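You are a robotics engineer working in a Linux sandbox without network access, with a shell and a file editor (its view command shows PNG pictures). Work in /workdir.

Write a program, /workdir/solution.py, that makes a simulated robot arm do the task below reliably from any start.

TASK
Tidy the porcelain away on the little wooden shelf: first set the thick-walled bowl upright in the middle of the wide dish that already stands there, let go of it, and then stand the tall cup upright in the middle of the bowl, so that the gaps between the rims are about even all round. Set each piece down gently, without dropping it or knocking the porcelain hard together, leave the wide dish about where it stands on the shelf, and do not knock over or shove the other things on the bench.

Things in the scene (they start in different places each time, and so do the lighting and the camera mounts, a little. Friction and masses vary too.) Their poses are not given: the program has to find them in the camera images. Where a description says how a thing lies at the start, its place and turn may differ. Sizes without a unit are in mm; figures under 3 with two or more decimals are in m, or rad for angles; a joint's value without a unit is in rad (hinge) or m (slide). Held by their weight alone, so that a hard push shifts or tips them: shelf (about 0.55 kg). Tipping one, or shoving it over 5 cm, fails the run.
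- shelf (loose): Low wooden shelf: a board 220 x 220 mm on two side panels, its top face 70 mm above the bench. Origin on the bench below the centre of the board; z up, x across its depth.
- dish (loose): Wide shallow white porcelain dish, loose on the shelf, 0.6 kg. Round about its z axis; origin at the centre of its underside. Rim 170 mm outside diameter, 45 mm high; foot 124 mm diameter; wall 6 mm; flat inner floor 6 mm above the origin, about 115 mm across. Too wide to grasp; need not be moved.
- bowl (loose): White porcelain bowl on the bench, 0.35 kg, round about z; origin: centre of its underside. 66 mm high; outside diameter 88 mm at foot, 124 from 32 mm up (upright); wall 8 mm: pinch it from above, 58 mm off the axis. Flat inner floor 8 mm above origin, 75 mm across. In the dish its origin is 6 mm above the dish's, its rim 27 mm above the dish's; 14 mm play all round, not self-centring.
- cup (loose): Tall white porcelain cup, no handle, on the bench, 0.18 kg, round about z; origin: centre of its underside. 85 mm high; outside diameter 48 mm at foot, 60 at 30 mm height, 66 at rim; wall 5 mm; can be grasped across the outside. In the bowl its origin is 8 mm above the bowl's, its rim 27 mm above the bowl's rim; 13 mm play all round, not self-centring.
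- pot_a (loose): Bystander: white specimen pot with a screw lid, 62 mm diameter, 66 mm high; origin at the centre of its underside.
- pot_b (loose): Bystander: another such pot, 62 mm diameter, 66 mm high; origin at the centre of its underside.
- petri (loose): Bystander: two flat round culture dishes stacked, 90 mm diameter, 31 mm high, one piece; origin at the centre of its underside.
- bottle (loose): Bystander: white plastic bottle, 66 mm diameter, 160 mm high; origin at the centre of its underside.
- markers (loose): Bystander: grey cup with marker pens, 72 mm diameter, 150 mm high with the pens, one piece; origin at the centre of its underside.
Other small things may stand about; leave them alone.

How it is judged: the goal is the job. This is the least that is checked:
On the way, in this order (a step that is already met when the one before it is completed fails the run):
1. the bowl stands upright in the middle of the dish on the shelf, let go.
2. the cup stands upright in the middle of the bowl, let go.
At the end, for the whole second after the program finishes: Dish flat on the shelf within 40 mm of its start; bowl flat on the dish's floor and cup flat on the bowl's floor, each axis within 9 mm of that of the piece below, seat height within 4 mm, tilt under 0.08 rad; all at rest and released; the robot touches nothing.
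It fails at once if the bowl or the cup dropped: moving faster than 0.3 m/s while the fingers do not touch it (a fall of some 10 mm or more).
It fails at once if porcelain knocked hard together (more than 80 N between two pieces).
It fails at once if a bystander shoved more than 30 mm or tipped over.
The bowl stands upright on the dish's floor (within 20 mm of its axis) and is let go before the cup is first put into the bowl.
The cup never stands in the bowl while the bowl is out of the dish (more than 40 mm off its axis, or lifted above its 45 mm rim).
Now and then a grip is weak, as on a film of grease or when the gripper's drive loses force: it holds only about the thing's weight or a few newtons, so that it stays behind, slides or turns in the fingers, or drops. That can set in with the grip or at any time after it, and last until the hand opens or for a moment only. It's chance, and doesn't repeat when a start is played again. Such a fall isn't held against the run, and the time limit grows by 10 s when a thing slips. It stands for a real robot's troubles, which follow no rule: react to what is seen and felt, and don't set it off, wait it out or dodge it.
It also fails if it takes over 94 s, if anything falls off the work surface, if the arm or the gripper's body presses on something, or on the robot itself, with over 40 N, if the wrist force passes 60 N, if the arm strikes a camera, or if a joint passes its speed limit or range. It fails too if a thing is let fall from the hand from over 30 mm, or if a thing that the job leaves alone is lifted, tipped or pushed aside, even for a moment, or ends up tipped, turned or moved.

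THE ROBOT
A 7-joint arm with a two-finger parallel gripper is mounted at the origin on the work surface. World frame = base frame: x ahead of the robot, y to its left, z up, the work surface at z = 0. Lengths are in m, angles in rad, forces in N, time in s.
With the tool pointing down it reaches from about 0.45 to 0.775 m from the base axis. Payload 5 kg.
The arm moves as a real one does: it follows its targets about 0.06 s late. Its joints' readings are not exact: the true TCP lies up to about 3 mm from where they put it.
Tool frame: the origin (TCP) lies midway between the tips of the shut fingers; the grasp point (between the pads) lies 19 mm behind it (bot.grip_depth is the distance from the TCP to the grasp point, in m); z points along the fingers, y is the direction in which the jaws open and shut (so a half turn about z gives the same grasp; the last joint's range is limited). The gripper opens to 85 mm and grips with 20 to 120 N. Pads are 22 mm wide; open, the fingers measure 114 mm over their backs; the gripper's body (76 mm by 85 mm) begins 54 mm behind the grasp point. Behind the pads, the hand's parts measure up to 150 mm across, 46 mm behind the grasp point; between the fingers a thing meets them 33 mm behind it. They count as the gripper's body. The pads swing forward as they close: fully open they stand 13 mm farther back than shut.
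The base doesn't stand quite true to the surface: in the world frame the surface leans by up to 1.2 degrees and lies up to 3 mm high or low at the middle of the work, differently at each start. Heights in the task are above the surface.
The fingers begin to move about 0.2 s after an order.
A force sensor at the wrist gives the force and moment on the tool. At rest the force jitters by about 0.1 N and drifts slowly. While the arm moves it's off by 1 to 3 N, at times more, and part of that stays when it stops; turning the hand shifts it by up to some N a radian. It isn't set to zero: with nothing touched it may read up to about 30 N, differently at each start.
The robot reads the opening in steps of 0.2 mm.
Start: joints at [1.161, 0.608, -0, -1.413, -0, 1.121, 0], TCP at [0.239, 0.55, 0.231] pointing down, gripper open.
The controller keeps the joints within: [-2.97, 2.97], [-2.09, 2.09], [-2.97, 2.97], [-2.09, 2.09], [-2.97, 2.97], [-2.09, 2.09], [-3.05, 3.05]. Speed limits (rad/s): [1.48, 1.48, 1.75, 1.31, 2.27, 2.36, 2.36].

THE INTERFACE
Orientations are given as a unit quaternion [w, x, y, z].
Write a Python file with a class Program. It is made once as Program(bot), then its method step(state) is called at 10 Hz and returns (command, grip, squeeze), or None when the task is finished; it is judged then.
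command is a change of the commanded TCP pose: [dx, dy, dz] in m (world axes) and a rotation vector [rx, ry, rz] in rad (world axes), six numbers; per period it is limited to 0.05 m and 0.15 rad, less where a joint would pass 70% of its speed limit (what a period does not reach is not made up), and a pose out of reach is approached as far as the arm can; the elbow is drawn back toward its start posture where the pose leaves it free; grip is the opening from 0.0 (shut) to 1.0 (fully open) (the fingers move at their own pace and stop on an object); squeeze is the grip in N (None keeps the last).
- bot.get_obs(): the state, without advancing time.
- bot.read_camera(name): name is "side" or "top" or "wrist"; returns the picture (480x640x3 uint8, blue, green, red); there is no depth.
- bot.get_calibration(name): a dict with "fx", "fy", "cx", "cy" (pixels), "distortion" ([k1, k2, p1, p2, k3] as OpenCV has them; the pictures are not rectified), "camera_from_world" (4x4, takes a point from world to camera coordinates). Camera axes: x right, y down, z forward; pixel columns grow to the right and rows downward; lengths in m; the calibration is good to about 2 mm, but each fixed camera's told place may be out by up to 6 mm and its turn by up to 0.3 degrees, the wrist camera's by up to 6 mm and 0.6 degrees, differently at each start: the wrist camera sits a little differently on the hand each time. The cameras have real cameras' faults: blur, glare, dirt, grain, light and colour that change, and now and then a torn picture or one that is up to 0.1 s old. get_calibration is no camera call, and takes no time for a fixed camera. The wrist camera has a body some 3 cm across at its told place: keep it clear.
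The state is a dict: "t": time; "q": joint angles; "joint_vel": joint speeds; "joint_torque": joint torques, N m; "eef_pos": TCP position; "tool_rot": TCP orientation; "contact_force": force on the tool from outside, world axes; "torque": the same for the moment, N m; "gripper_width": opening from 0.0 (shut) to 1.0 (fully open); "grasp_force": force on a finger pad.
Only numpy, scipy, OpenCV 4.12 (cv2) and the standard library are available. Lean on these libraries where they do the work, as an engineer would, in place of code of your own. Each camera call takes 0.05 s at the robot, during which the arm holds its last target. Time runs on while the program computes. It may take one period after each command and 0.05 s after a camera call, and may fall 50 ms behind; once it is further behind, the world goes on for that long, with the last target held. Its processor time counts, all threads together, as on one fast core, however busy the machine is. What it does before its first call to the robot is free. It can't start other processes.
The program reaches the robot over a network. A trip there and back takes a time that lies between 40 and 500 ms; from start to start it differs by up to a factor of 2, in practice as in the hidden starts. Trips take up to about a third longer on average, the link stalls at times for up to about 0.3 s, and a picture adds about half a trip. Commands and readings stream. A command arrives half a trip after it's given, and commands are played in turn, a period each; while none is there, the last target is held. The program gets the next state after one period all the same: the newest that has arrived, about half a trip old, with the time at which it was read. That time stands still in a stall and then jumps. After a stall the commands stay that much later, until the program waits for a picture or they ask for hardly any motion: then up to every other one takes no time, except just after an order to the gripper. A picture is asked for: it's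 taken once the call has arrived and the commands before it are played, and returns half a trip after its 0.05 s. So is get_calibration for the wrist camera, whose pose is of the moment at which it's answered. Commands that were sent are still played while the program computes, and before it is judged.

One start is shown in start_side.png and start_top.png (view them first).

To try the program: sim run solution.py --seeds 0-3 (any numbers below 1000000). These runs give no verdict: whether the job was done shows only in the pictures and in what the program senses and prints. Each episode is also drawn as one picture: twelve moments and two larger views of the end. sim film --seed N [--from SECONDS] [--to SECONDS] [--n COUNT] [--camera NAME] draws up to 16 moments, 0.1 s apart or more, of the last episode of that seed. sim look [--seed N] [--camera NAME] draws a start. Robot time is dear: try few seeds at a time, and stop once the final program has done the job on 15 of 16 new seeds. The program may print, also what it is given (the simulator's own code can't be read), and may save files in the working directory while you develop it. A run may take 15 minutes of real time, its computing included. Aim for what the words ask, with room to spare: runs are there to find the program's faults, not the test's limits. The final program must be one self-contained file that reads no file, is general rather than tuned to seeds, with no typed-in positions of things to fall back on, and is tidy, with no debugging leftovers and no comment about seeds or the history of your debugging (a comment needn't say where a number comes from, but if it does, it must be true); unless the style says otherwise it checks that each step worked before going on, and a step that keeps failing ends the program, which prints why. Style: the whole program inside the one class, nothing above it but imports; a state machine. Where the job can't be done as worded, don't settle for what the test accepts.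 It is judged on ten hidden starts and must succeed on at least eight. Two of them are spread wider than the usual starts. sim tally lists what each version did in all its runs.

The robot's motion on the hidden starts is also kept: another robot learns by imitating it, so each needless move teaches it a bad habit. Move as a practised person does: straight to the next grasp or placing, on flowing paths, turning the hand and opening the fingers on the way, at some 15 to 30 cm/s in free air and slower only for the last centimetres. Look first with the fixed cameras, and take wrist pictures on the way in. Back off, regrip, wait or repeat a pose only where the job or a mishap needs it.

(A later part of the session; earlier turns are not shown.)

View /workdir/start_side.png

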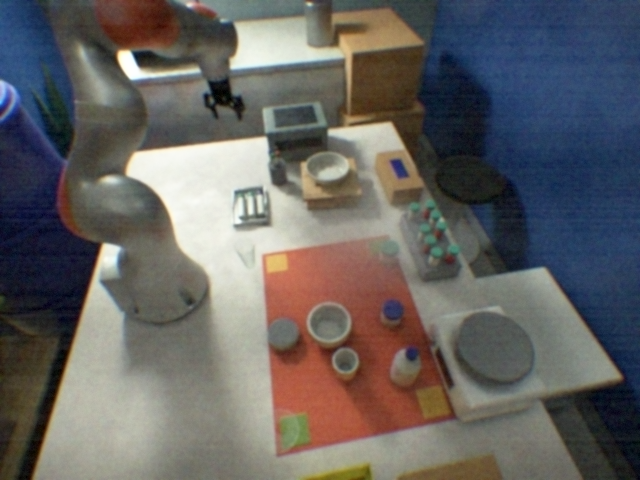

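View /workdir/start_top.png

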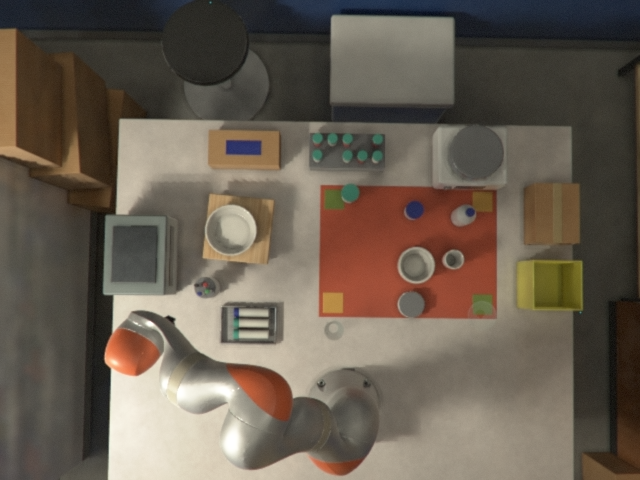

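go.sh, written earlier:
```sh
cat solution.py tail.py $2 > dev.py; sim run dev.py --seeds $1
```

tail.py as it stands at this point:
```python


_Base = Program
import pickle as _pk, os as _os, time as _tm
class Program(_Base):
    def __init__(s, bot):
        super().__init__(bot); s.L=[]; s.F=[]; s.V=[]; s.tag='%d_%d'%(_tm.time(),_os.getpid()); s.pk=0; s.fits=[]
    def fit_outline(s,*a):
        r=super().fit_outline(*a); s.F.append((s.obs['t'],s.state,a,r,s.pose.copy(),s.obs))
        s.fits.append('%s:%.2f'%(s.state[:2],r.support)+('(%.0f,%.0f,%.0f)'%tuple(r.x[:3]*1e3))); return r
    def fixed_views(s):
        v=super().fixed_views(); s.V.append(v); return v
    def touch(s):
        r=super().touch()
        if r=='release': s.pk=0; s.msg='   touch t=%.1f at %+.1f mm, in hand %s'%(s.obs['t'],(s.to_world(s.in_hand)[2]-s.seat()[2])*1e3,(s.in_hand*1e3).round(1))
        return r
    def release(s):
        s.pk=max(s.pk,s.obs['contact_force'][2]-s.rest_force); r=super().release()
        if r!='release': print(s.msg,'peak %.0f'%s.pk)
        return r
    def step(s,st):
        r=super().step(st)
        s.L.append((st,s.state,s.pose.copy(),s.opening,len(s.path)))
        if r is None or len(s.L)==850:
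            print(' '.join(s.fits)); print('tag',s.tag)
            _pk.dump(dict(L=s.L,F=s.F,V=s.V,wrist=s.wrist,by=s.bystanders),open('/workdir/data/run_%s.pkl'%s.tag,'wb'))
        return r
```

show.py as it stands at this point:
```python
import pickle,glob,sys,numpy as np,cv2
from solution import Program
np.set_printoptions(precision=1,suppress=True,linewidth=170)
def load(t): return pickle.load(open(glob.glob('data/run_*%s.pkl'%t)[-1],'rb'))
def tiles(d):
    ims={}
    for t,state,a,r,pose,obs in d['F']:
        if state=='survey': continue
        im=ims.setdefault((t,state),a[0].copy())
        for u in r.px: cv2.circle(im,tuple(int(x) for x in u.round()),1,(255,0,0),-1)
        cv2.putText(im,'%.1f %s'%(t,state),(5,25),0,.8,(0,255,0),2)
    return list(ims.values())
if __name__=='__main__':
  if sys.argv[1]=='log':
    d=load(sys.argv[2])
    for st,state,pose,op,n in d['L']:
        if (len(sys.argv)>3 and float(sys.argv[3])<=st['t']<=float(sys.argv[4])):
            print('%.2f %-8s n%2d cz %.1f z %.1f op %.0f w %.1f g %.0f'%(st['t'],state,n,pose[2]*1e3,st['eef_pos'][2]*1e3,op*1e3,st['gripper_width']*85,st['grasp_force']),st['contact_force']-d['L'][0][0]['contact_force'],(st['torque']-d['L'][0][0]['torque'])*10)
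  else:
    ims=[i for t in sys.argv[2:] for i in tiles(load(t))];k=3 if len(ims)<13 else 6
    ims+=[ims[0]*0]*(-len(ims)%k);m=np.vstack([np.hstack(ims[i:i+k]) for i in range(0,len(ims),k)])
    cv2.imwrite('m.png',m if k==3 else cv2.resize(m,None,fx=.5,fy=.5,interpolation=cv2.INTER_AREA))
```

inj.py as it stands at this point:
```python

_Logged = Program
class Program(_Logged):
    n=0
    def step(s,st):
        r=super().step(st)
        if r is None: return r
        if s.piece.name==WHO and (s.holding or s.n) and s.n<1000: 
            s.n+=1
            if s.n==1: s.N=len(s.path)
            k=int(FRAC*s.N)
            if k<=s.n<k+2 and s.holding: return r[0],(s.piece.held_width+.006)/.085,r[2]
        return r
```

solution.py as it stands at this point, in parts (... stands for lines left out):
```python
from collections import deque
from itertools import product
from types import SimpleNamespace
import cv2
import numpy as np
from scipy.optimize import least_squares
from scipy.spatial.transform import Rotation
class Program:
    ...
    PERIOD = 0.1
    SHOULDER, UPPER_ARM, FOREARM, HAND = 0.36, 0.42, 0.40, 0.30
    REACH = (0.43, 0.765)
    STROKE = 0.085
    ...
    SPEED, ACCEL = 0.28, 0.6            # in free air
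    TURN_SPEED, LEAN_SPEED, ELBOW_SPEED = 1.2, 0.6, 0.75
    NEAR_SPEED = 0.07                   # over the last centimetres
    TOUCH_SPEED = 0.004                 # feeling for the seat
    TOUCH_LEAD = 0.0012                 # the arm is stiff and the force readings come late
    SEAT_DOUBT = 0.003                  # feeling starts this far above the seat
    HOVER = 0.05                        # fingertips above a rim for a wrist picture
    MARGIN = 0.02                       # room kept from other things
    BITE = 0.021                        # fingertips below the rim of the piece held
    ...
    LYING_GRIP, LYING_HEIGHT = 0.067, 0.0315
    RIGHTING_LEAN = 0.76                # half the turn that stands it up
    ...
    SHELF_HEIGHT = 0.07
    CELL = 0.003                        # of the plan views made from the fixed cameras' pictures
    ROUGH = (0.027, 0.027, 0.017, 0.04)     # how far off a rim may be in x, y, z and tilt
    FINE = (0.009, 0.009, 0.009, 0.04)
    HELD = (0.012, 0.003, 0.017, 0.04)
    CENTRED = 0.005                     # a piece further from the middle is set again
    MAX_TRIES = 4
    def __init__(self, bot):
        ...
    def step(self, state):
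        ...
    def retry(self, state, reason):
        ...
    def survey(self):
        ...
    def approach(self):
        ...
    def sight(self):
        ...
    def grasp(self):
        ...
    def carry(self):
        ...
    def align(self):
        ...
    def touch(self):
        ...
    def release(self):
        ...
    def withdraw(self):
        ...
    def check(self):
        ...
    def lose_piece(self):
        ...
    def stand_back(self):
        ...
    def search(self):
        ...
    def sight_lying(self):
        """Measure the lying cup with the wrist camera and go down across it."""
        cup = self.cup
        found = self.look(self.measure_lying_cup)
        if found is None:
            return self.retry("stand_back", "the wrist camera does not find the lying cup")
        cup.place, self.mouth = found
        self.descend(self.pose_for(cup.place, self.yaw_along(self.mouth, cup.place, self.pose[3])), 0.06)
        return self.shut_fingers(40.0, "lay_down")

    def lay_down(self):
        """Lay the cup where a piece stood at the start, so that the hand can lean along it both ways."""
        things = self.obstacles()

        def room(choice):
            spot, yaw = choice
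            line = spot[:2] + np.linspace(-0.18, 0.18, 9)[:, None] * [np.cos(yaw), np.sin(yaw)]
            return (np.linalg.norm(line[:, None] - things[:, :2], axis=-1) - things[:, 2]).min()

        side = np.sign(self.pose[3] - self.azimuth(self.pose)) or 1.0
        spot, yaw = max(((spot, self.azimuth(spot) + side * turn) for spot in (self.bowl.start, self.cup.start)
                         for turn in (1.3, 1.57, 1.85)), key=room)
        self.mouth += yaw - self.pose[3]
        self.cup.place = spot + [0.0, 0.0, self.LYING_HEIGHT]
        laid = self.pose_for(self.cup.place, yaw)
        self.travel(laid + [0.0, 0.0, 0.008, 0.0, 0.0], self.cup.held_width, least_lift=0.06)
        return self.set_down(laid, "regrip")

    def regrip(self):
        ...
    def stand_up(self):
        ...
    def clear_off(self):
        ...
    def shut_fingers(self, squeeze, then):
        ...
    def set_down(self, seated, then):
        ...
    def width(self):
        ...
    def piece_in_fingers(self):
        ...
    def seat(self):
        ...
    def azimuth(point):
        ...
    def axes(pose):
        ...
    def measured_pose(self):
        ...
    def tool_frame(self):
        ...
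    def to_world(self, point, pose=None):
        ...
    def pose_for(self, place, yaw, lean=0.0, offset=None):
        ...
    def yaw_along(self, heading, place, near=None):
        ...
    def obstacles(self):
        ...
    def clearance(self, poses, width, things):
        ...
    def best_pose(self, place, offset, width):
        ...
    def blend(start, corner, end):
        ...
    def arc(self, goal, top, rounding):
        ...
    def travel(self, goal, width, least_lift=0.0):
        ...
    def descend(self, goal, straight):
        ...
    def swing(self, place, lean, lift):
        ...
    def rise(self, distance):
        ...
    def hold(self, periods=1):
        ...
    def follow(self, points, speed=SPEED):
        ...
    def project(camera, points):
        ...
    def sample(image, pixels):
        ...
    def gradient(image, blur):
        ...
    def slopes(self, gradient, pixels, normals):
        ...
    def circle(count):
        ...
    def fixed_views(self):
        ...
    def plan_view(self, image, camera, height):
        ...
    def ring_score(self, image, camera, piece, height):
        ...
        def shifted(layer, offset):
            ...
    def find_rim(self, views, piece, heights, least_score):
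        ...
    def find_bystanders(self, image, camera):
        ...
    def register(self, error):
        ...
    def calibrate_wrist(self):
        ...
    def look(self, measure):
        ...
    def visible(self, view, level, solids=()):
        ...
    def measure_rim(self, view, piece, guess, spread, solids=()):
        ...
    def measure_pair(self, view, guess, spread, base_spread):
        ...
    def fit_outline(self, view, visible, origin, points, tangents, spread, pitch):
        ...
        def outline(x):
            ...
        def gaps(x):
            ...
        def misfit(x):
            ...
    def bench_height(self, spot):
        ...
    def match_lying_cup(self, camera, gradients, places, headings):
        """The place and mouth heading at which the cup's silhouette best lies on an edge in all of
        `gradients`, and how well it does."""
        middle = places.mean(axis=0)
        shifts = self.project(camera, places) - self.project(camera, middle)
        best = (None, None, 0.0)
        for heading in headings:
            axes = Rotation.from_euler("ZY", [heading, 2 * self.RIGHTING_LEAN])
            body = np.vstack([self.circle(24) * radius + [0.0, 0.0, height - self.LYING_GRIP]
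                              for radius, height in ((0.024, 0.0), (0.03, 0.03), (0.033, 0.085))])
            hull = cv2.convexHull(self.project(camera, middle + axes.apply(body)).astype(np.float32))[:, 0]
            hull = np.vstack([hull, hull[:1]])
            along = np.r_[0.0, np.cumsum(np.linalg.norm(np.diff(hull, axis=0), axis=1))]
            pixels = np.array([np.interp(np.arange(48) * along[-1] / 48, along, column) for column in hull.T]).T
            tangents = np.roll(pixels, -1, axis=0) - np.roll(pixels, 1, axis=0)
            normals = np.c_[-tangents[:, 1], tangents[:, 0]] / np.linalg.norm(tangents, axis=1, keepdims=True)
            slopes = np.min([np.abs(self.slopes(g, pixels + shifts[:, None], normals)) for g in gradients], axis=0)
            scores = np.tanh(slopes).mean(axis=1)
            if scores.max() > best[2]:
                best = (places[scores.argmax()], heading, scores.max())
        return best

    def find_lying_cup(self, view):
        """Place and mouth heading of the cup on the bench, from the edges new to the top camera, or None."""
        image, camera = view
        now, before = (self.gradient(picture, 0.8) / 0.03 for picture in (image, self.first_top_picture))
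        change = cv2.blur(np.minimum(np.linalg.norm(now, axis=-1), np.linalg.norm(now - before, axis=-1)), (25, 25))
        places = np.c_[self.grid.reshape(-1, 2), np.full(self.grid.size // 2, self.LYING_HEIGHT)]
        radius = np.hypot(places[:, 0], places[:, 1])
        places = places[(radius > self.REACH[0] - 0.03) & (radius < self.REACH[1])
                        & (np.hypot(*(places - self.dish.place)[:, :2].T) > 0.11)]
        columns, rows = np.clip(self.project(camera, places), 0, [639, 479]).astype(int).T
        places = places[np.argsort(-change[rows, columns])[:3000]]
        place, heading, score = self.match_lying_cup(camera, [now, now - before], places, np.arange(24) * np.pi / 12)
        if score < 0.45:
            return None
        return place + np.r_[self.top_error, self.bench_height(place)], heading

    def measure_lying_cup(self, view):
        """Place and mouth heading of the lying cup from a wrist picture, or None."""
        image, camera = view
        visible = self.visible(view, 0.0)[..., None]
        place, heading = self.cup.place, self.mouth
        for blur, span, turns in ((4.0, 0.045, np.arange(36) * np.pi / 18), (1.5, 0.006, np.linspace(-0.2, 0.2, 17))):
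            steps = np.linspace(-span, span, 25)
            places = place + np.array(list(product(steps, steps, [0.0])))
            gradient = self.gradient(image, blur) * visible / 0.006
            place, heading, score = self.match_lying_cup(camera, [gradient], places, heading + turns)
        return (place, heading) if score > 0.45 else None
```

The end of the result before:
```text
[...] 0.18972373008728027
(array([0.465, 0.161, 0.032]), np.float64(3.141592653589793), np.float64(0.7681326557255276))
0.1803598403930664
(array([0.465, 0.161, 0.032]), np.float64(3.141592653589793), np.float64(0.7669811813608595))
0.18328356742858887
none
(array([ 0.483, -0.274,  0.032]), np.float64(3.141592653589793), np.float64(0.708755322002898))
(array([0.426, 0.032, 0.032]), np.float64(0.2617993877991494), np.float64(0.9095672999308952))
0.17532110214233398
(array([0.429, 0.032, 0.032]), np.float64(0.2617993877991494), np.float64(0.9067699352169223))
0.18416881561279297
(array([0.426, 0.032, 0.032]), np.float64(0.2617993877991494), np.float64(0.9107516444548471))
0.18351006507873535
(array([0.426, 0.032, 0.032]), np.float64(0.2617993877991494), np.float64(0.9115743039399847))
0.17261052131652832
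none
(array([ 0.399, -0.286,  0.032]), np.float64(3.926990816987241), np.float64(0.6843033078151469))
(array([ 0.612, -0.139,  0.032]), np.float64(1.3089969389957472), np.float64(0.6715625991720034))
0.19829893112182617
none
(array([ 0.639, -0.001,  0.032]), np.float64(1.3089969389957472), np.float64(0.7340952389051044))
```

```bash
cd /workdir; python3 - <<'E'
s=open('/workdir/solution.py').read()
def rep(a,b,c=1):
    global s
    assert a in s,a
    s=s.replace(a,b)
rep("[0.0, 0.0, height - self.LYING_GRIP]","[0.0, 0.0, height - self.cup.height / 2]")
rep("if score < 0.45:","if score < 0.6:")
rep("return (place, heading) if score > 0.45 else None","return (place, heading) if score > 0.55 else None")
rep('''        cup.place, self.mouth = found
        self.descend(self.pose_for(cup.place, self.yaw_along(self.mouth, cup.place, self.pose[3])), 0.06)
''','''        cup.place, self.mouth = found
        point = cup.place + (self.LYING_GRIP - cup.height / 2) * np.array([np.cos(self.mouth), np.sin(self.mouth), 0.0])
        goal = self.pose_for(point, self.yaw_along(self.mouth, point, self.pose[3]))
        things = [thing for thing in self.obstacles() if np.hypot(*(thing[:2] - cup.place[:2])) > 0.0]
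        if self.clearance(goal[None], self.STROKE, np.array(things)).min() < -0.03:
            print("Giving up: there is no room for the fingers beside the fallen cup.")
            return None
        self.descend(goal, 0.07)
''')
rep('"""The place and mouth heading at which the cup\'s silhouette best lies on an edge in all of\n        `gradients`, and how well it does."""','"""The centre and mouth heading at which the cup\'s silhouette best fits all `gradients`, and its score."""')
s=s.replace('"""Place and mouth heading of','"""Centre and mouth heading of')
open('/workdir/solution.py','w').write(s)
s=open('/workdir/tail.py').read()
rep("s.fits.append('%s:%.2f'%(s.state[:2],r.support)+('(%.0f,%.0f,%.0f)'%tuple(r.x[:3]*1e3))); return r","s.fits.append('%s:%.2f'%(s.state[:2],r[1])+('(%.0f,%.0f,%.0f)'%tuple(r[0]*1e3))); return r\n    def match_lying_cup(s,*a):\n        r=super().match_lying_cup(*a); print('   lying',r); return r\n    def measure_lying_cup(s,v):\n        s.LY=getattr(s,'LY',[])+[(v,s.pose.copy(),s.obs,s.cup.place.copy(),s.mouth)]; return super().measure_lying_cup(v)")
rep("(s.to_world(s.in_hand)[2]-s.seat()[2])*1e3","(s.pose[2]-s.lowest-.01)*1e3")
rep("by=s.bystanders","by=s.bystanders,LY=getattr(s,'LY',[])")
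open('/workdir/tail.py','w').write(s)
s=open('/workdir/show.py').read()
rep("a[0].copy()","a[0][0].copy()");rep("in r.px:","in Program.project(a[0][1],a[2]+a[3]+r[0]):")
open('/workdir/show.py','w').write(s)
E
(echo "WHO='cup';FRAC=.6"; cat inj.py) > i1.py; sed -i 's/if s.piece.name==WHO and (s.holding or s.n)/if s.piece.name==WHO and (s.holding or s.n)/' i1.py; sh go.sh 5,7 i1.py
```

```text
seed 5: ran (35.28 s, 0.78 s of it while the program computed)
  peaks (forces smoothed over 0.04 s; joint_speed as a share of its limit): {'wrist_N': 17.35, 'joint_speed': 0.3}
  printed:
       touch t=13.6 at -2.1 mm, in hand [ -1.4 -57.2 -18.1] peak 4
    The bowl stands 0.1 mm from the middle of the dish.
    20.9 s: the cup slipped from the fingers; trying again.
       touch t=32.4 at +1.2 mm, in hand [  1.   -0.5 -29.2] peak 12
    The cup stands 0.5 mm from the middle of the bowl.
    su:1.00(2,1,2) si:0.85(3,-4,-11) al:0.70(-1,-1,-3) al:0.89(-8,3,-1) ch:0.80(0,-0,-2) ch:0.81(0,-0,-2) si:0.94(-1,-1,-10) si:0.86(-4,5,-7) al:0.54(1,-0,2) al:0.83(-0,-1,0) ch:0.81(-1,-0,-0) ch:0.85(-0,-0,1)
    tag 1799214531_23095
seed 7: ran (53.89 s, 0.97 s of it while the program computed)
  peaks (forces smoothed over 0.04 s; joint_speed as a share of its limit): {'wrist_N': 23.53, 'joint_speed': 0.54}
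  printed:
       touch t=11.9 at -2.7 mm, in hand [ -3.2 -57.6 -19.5] peak 6
    The bowl stands 0.2 mm from the middle of the dish.
    19.7 s: the cup slipped from the fingers; trying again.
       lying (array([ 0.432 , -0.004 ,  0.0315]), np.float64(3.665191429188092), np.float64(0.99426446862836))
    22.3 s: the cup lies on its side; standing it up.
       lying (array([4.27966834e-01, 2.53922642e-04, 2.56428591e-02]), np.float64(3.665191429188092), np.float64(0.9950378598470072))
       lying (array([ 0.42796683, -0.00174608,  0.02564286]), np.float64(3.665191429188092), np.float64(0.9993183451979704))
       touch t=32.3 at +2.0 mm, in hand [  0.   0. -15.] peak 16
       touch t=41.1 at +2.6 mm, in hand [  0.   0. -12.] peak 14
       touch t=50.9 at -0.4 mm, in hand [ -0.2   0.8 -26.3] peak 23
    The cup stands 0.9 mm from the middle of the bowl.
    su:1.00(-2,-2,-2) si:0.71(-4,1,-8) al:0.82(-3,-1,-2) al:0.62(0,2,-0) ch:0.69(0,-1,-1) ch:0.88(0,-1,-1) si:0.92(1,-2,-11) si:0.84(4,5,-0) al:0.56(1,0,-1) al:0.91(2,2,-1) ch:0.85(-1,0,-0) ch:0.83(-0,-0,-1)
    tag 1799214531_23096
seed 5 drawn, picture: /workdir/pics/film_34_5.png
seed 7 drawn, picture: /workdir/pics/film_34_7.png
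2 run
```

```bash
cd /workdir; sim film --seed 7 --from 25 --to 45 --n 16 --camera side; cat > v5.py <<'E'
from show import *
cv2.imwrite('m.png',np.hstack([l[0][0] for t in sys.argv[1:] for l in load(t)['LY']]))
E
python3 v5.py 23096; ls -t pics | head -1
```

View /workdir/m.png

```text
picture: /workdir/pics/part_0_7.png
part_0_7.png
```

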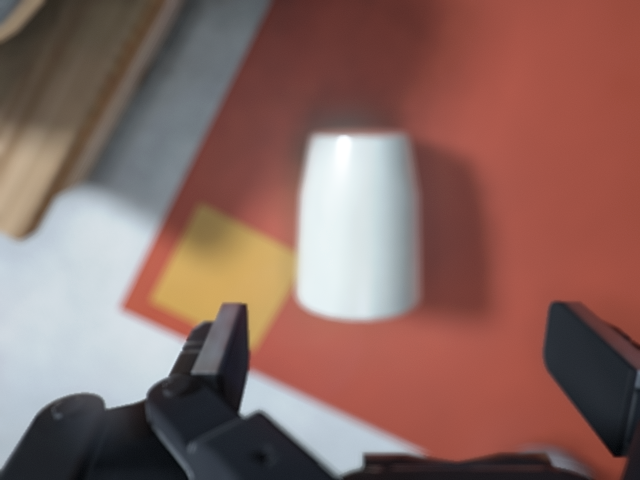

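View /workdir/pics/part_0_7.png

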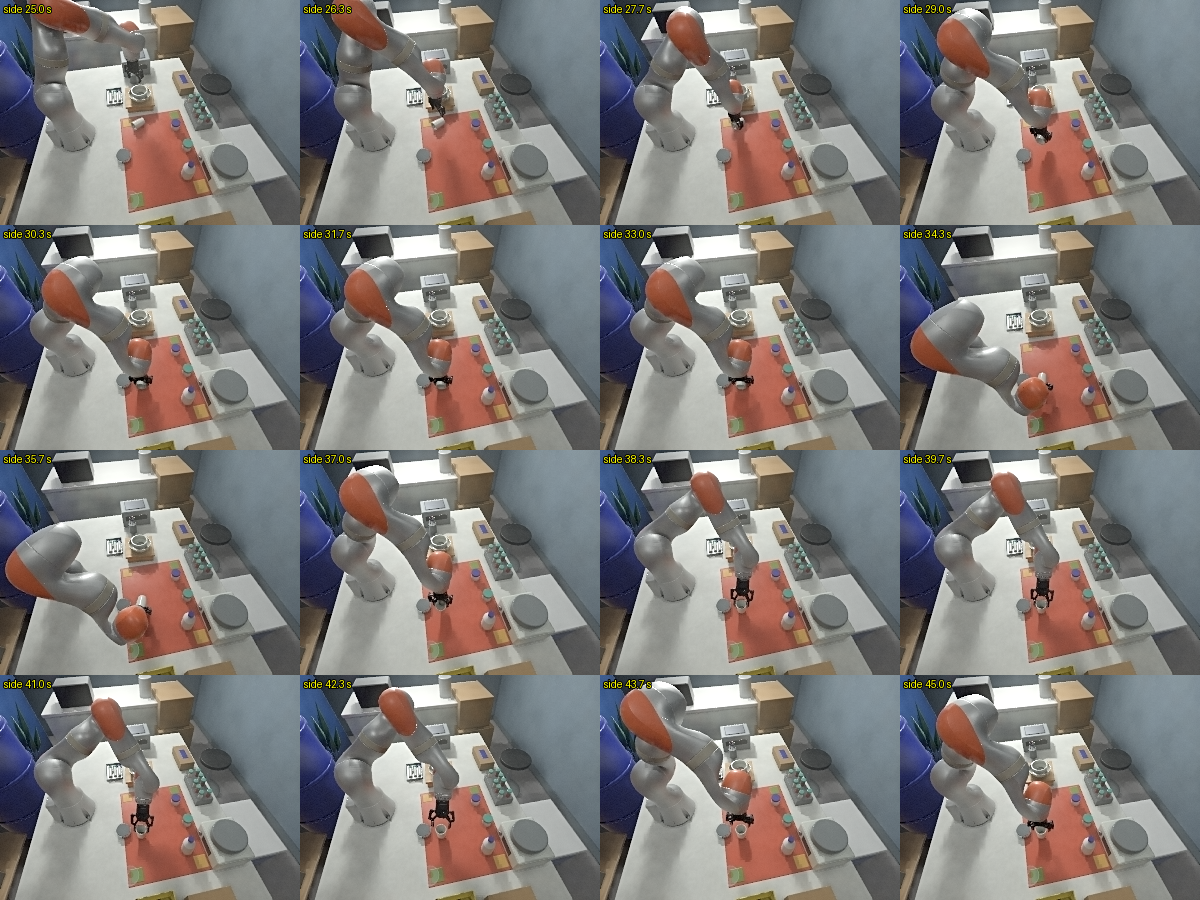

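```bash
cd /workdir; python3 - <<'E'
s=open('/workdir/solution.py').read()
def rep(a,b,c=1):
    global s
    assert a in s,a
    s=s.replace(a,b)
a=s.index("        def room(choice):");b=s.index("        self.mouth += yaw")
s=s[:a]+'''        def room(choice):
            piece, yaw = choice
            line = piece.start[:2] + np.linspace(-0.18, 0.18, 9)[:, None] * [np.cos(yaw), np.sin(yaw)]
            gaps = np.linalg.norm(line[:, None] - things[:, :2], axis=-1) - things[:, 2]
            return min(gaps.min(), 0.07) + piece.outer

        side = np.copysign(1.0, self.pose[3] - self.azimuth(self.pose))
        former, yaw = max(((piece, self.azimuth(piece.start) + side * turn) for piece in (self.bowl, self.cup)
                           for turn in (1.57, 1.3, 1.85)), key=room)
'''+s[b:]
rep("self.cup.place = spot + [0.0, 0.0, self.LYING_HEIGHT]","self.cup.place = former.start + [0.0, 0.0, self.LYING_HEIGHT]")
rep("scores = np.tanh(slopes).mean(axis=1)","scores = (np.tanh(slopes) + 0.02 * slopes).mean(axis=1)")
open('/workdir/solution.py','w').write(s)
E
(echo "WHO='cup';FRAC=.68"; cat inj.py) > i1.py; sh go.sh 2,10 i1.py;(echo "WHO='cup';FRAC=1.0"; cat inj.py) > i1.py; sh go.sh 11 i1.py; (echo "WHO='bowl';FRAC=1.0"; cat inj.py) > i1.py; sh go.sh 12,13 i1.py
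```

```text
seed 2: stopped at 63.00 s: the force at the wrist passed 60 N (63.0 s, 1.05 s of it while the program computed)
  peaks (forces smoothed over 0.04 s; joint_speed as a share of its limit): {'wrist_N': 61.29, 'joint_speed': 0.41}
  printed:
       touch t=15.2 at -5.2 mm, in hand [  0.9 -57.5 -19.1] peak 11
    The bowl stands 0.6 mm from the middle of the dish.
    22.7 s: the cup slipped from the fingers; trying again.
    26.4 s: the fingers did not get a firm hold of the cup; trying again.
    28.4 s: the wrist camera does not find the cup; trying again.
       lying (array([ 0.615 , -0.145 ,  0.0315]), np.float64(4.974188368183839), np.float64(1.0758462413732908))
    30.5 s: the cup lies on its side; standing it up.
       lying (array([ 0.60704276, -0.14725036,  0.02271904]), np.float64(4.974188368183839), np.float64(0.975515860239829))
       lying (array([ 0.60504276, -0.14525036,  0.02271904]), np.float64(5.049188368183839), np.float64(1.0663516309179568))
       touch t=45.5 at +1.2 mm, in hand [  0.   0. -15.] peak 24
       touch t=53.9 at +3.9 mm, in hand [  0.   0. -12.] peak 19
seed 10: ran (32.37 s, 0.6 s of it while the program computed)
  peaks (forces smoothed over 0.04 s; joint_speed as a share of its limit): {'wrist_N': 13.81, 'joint_speed': 0.42}
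  printed:
       touch t=12.3 at -4.4 mm, in hand [ -2.8 -57.2 -19.1] peak 5
    The bowl stands 0.6 mm from the middle of the dish.
    18.8 s: the cup slipped from the fingers; trying again.
       touch t=29.1 at -4.1 mm, in hand [ -1.6   0.8 -22.7] peak 14
    The cup stands 1.9 mm from the middle of the bowl.
    su:1.00(-5,-4,2) si:0.78(1,-3,-3) al:0.80(-2,-2,-2) al:0.75(-1,-2,-1) ch:0.75(1,-1,-3) ch:0.80(0,-0,-2) si:0.91(3,-4,-10) si:0.90(0,0,0) al:0.51(-1,-1,-4) al:0.90(0,1,-2) ch:0.77(1,-0,-0) ch:0.81(-0,-1,0)
    tag 1799214614_25846
seed 2 drawn, picture: /workdir/pics/film_36_2.png
seed 10 drawn, picture: /workdir/pics/film_36_10.png
2 run
seed 11: ran (24.43 s, 0.67 s of it while the program computed)
  peaks (forces smoothed over 0.04 s; joint_speed as a share of its limit): {'wrist_N': 13.34, 'joint_speed': 0.29}
  printed:
       touch t=12.5 at -3.7 mm, in hand [ -3.3 -58.  -19.3] peak 17
    The bowl stands 1.6 mm from the middle of the dish.
    21.4 s: the cup slipped from the fingers; trying again.
    The cup stands 3.3 mm from the middle of the bowl.
    su:1.00(-6,1,1) si:0.84(11,-1,-7) al:0.78(-3,-1,-2) al:0.73(-3,-0,-6) ch:0.73(1,-1,-2) ch:0.88(-0,-0,-2) si:0.86(-3,-1,-7) al:0.61(0,0,1) al:0.88(1,-0,-0) si:0.89(1,-3,-0) ch:0.89(0,0,0) ch:0.82(1,0,-1)
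    tag 1799214670_28073
seed 11 drawn, picture: /workdir/pics/film_37_11.png
1 run
seed 12: ran (32.06 s, 0.85 s of it while the program computed)
  peaks (forces smoothed over 0.04 s; joint_speed as a share of its limit): {'wrist_N': 28.24, 'joint_speed': 0.28}
  printed:
    9.2 s: the bowl slipped from the fingers; trying again.
    12.3 s: the bowl slipped from the fingers; trying again.
       touch t=18.1 at -0.0 mm, in hand [ -0.4 -57.2 -21.7] peak 17
    The bowl stands 1.3 mm from the middle of the dish.
       touch t=28.9 at +1.2 mm, in hand [ -0.6   0.9 -26. ] peak 16
    The cup stands 2.5 mm from the middle of the bowl.
    su:1.00(0,-1,-5) si:0.88(-3,-6,-1) al:0.63(3,0,-1) al:0.89(0,2,-6) si:0.70(5,-13,-0) si:0.85(4,-4,-1) al:0.67(0,-1,1) al:0.87(1,-1,-1) ch:0.79(0,1,-1) ch:0.76(-0,-1,-0) si:0.88(1,-4,-2) al:0.58(0,-1,-1) al:0.93(0,0,-1) ch:0.79(0,2,1) ch:0.76(-0,-0,1)
    tag 1799214692_29041
seed 13: ran (29.67 s, 0.75 s of it while the program computed)
  peaks (forces smoothed over 0.04 s; joint_speed as a share of its limit): {'wrist_N': 44.29, 'joint_speed': 0.29}
  printed:
    9.1 s: the bowl slipped from the fingers; trying again.
       touch t=15.8 at -2.1 mm, in hand [ -2.6 -57.4 -20.2] peak 18
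    The bowl stands 1.3 mm from the middle of the dish.
       touch t=26.6 at +2.0 mm, in hand [ -0.6   0.3 -27. ] peak 12
    The cup stands 1.5 mm from the middle of the bowl.
    su:1.00(-2,3,-4) si:0.81(-6,-4,-6) al:0.86(-1,-2,-2) al:0.87(-2,1,-5) si:0.79(-1,15,-2) al:0.83(-2,-2,-1) al:0.90(-2,3,-0) ch:0.88(1,-0,-1) ch:0.80(-0,-1,-1) si:0.94(-1,-0,-7) al:0.76(-0,-1,0) al:0.95(1,0,-1) ch:0.95(1,-1,0) ch:0.88(-0,-0,0)
    tag 1799214692_29042
seed 12 drawn, picture: /workdir/pics/film_39_12.png
seed 13 drawn, picture: /workdir/pics/film_39_13.png
2 run
```

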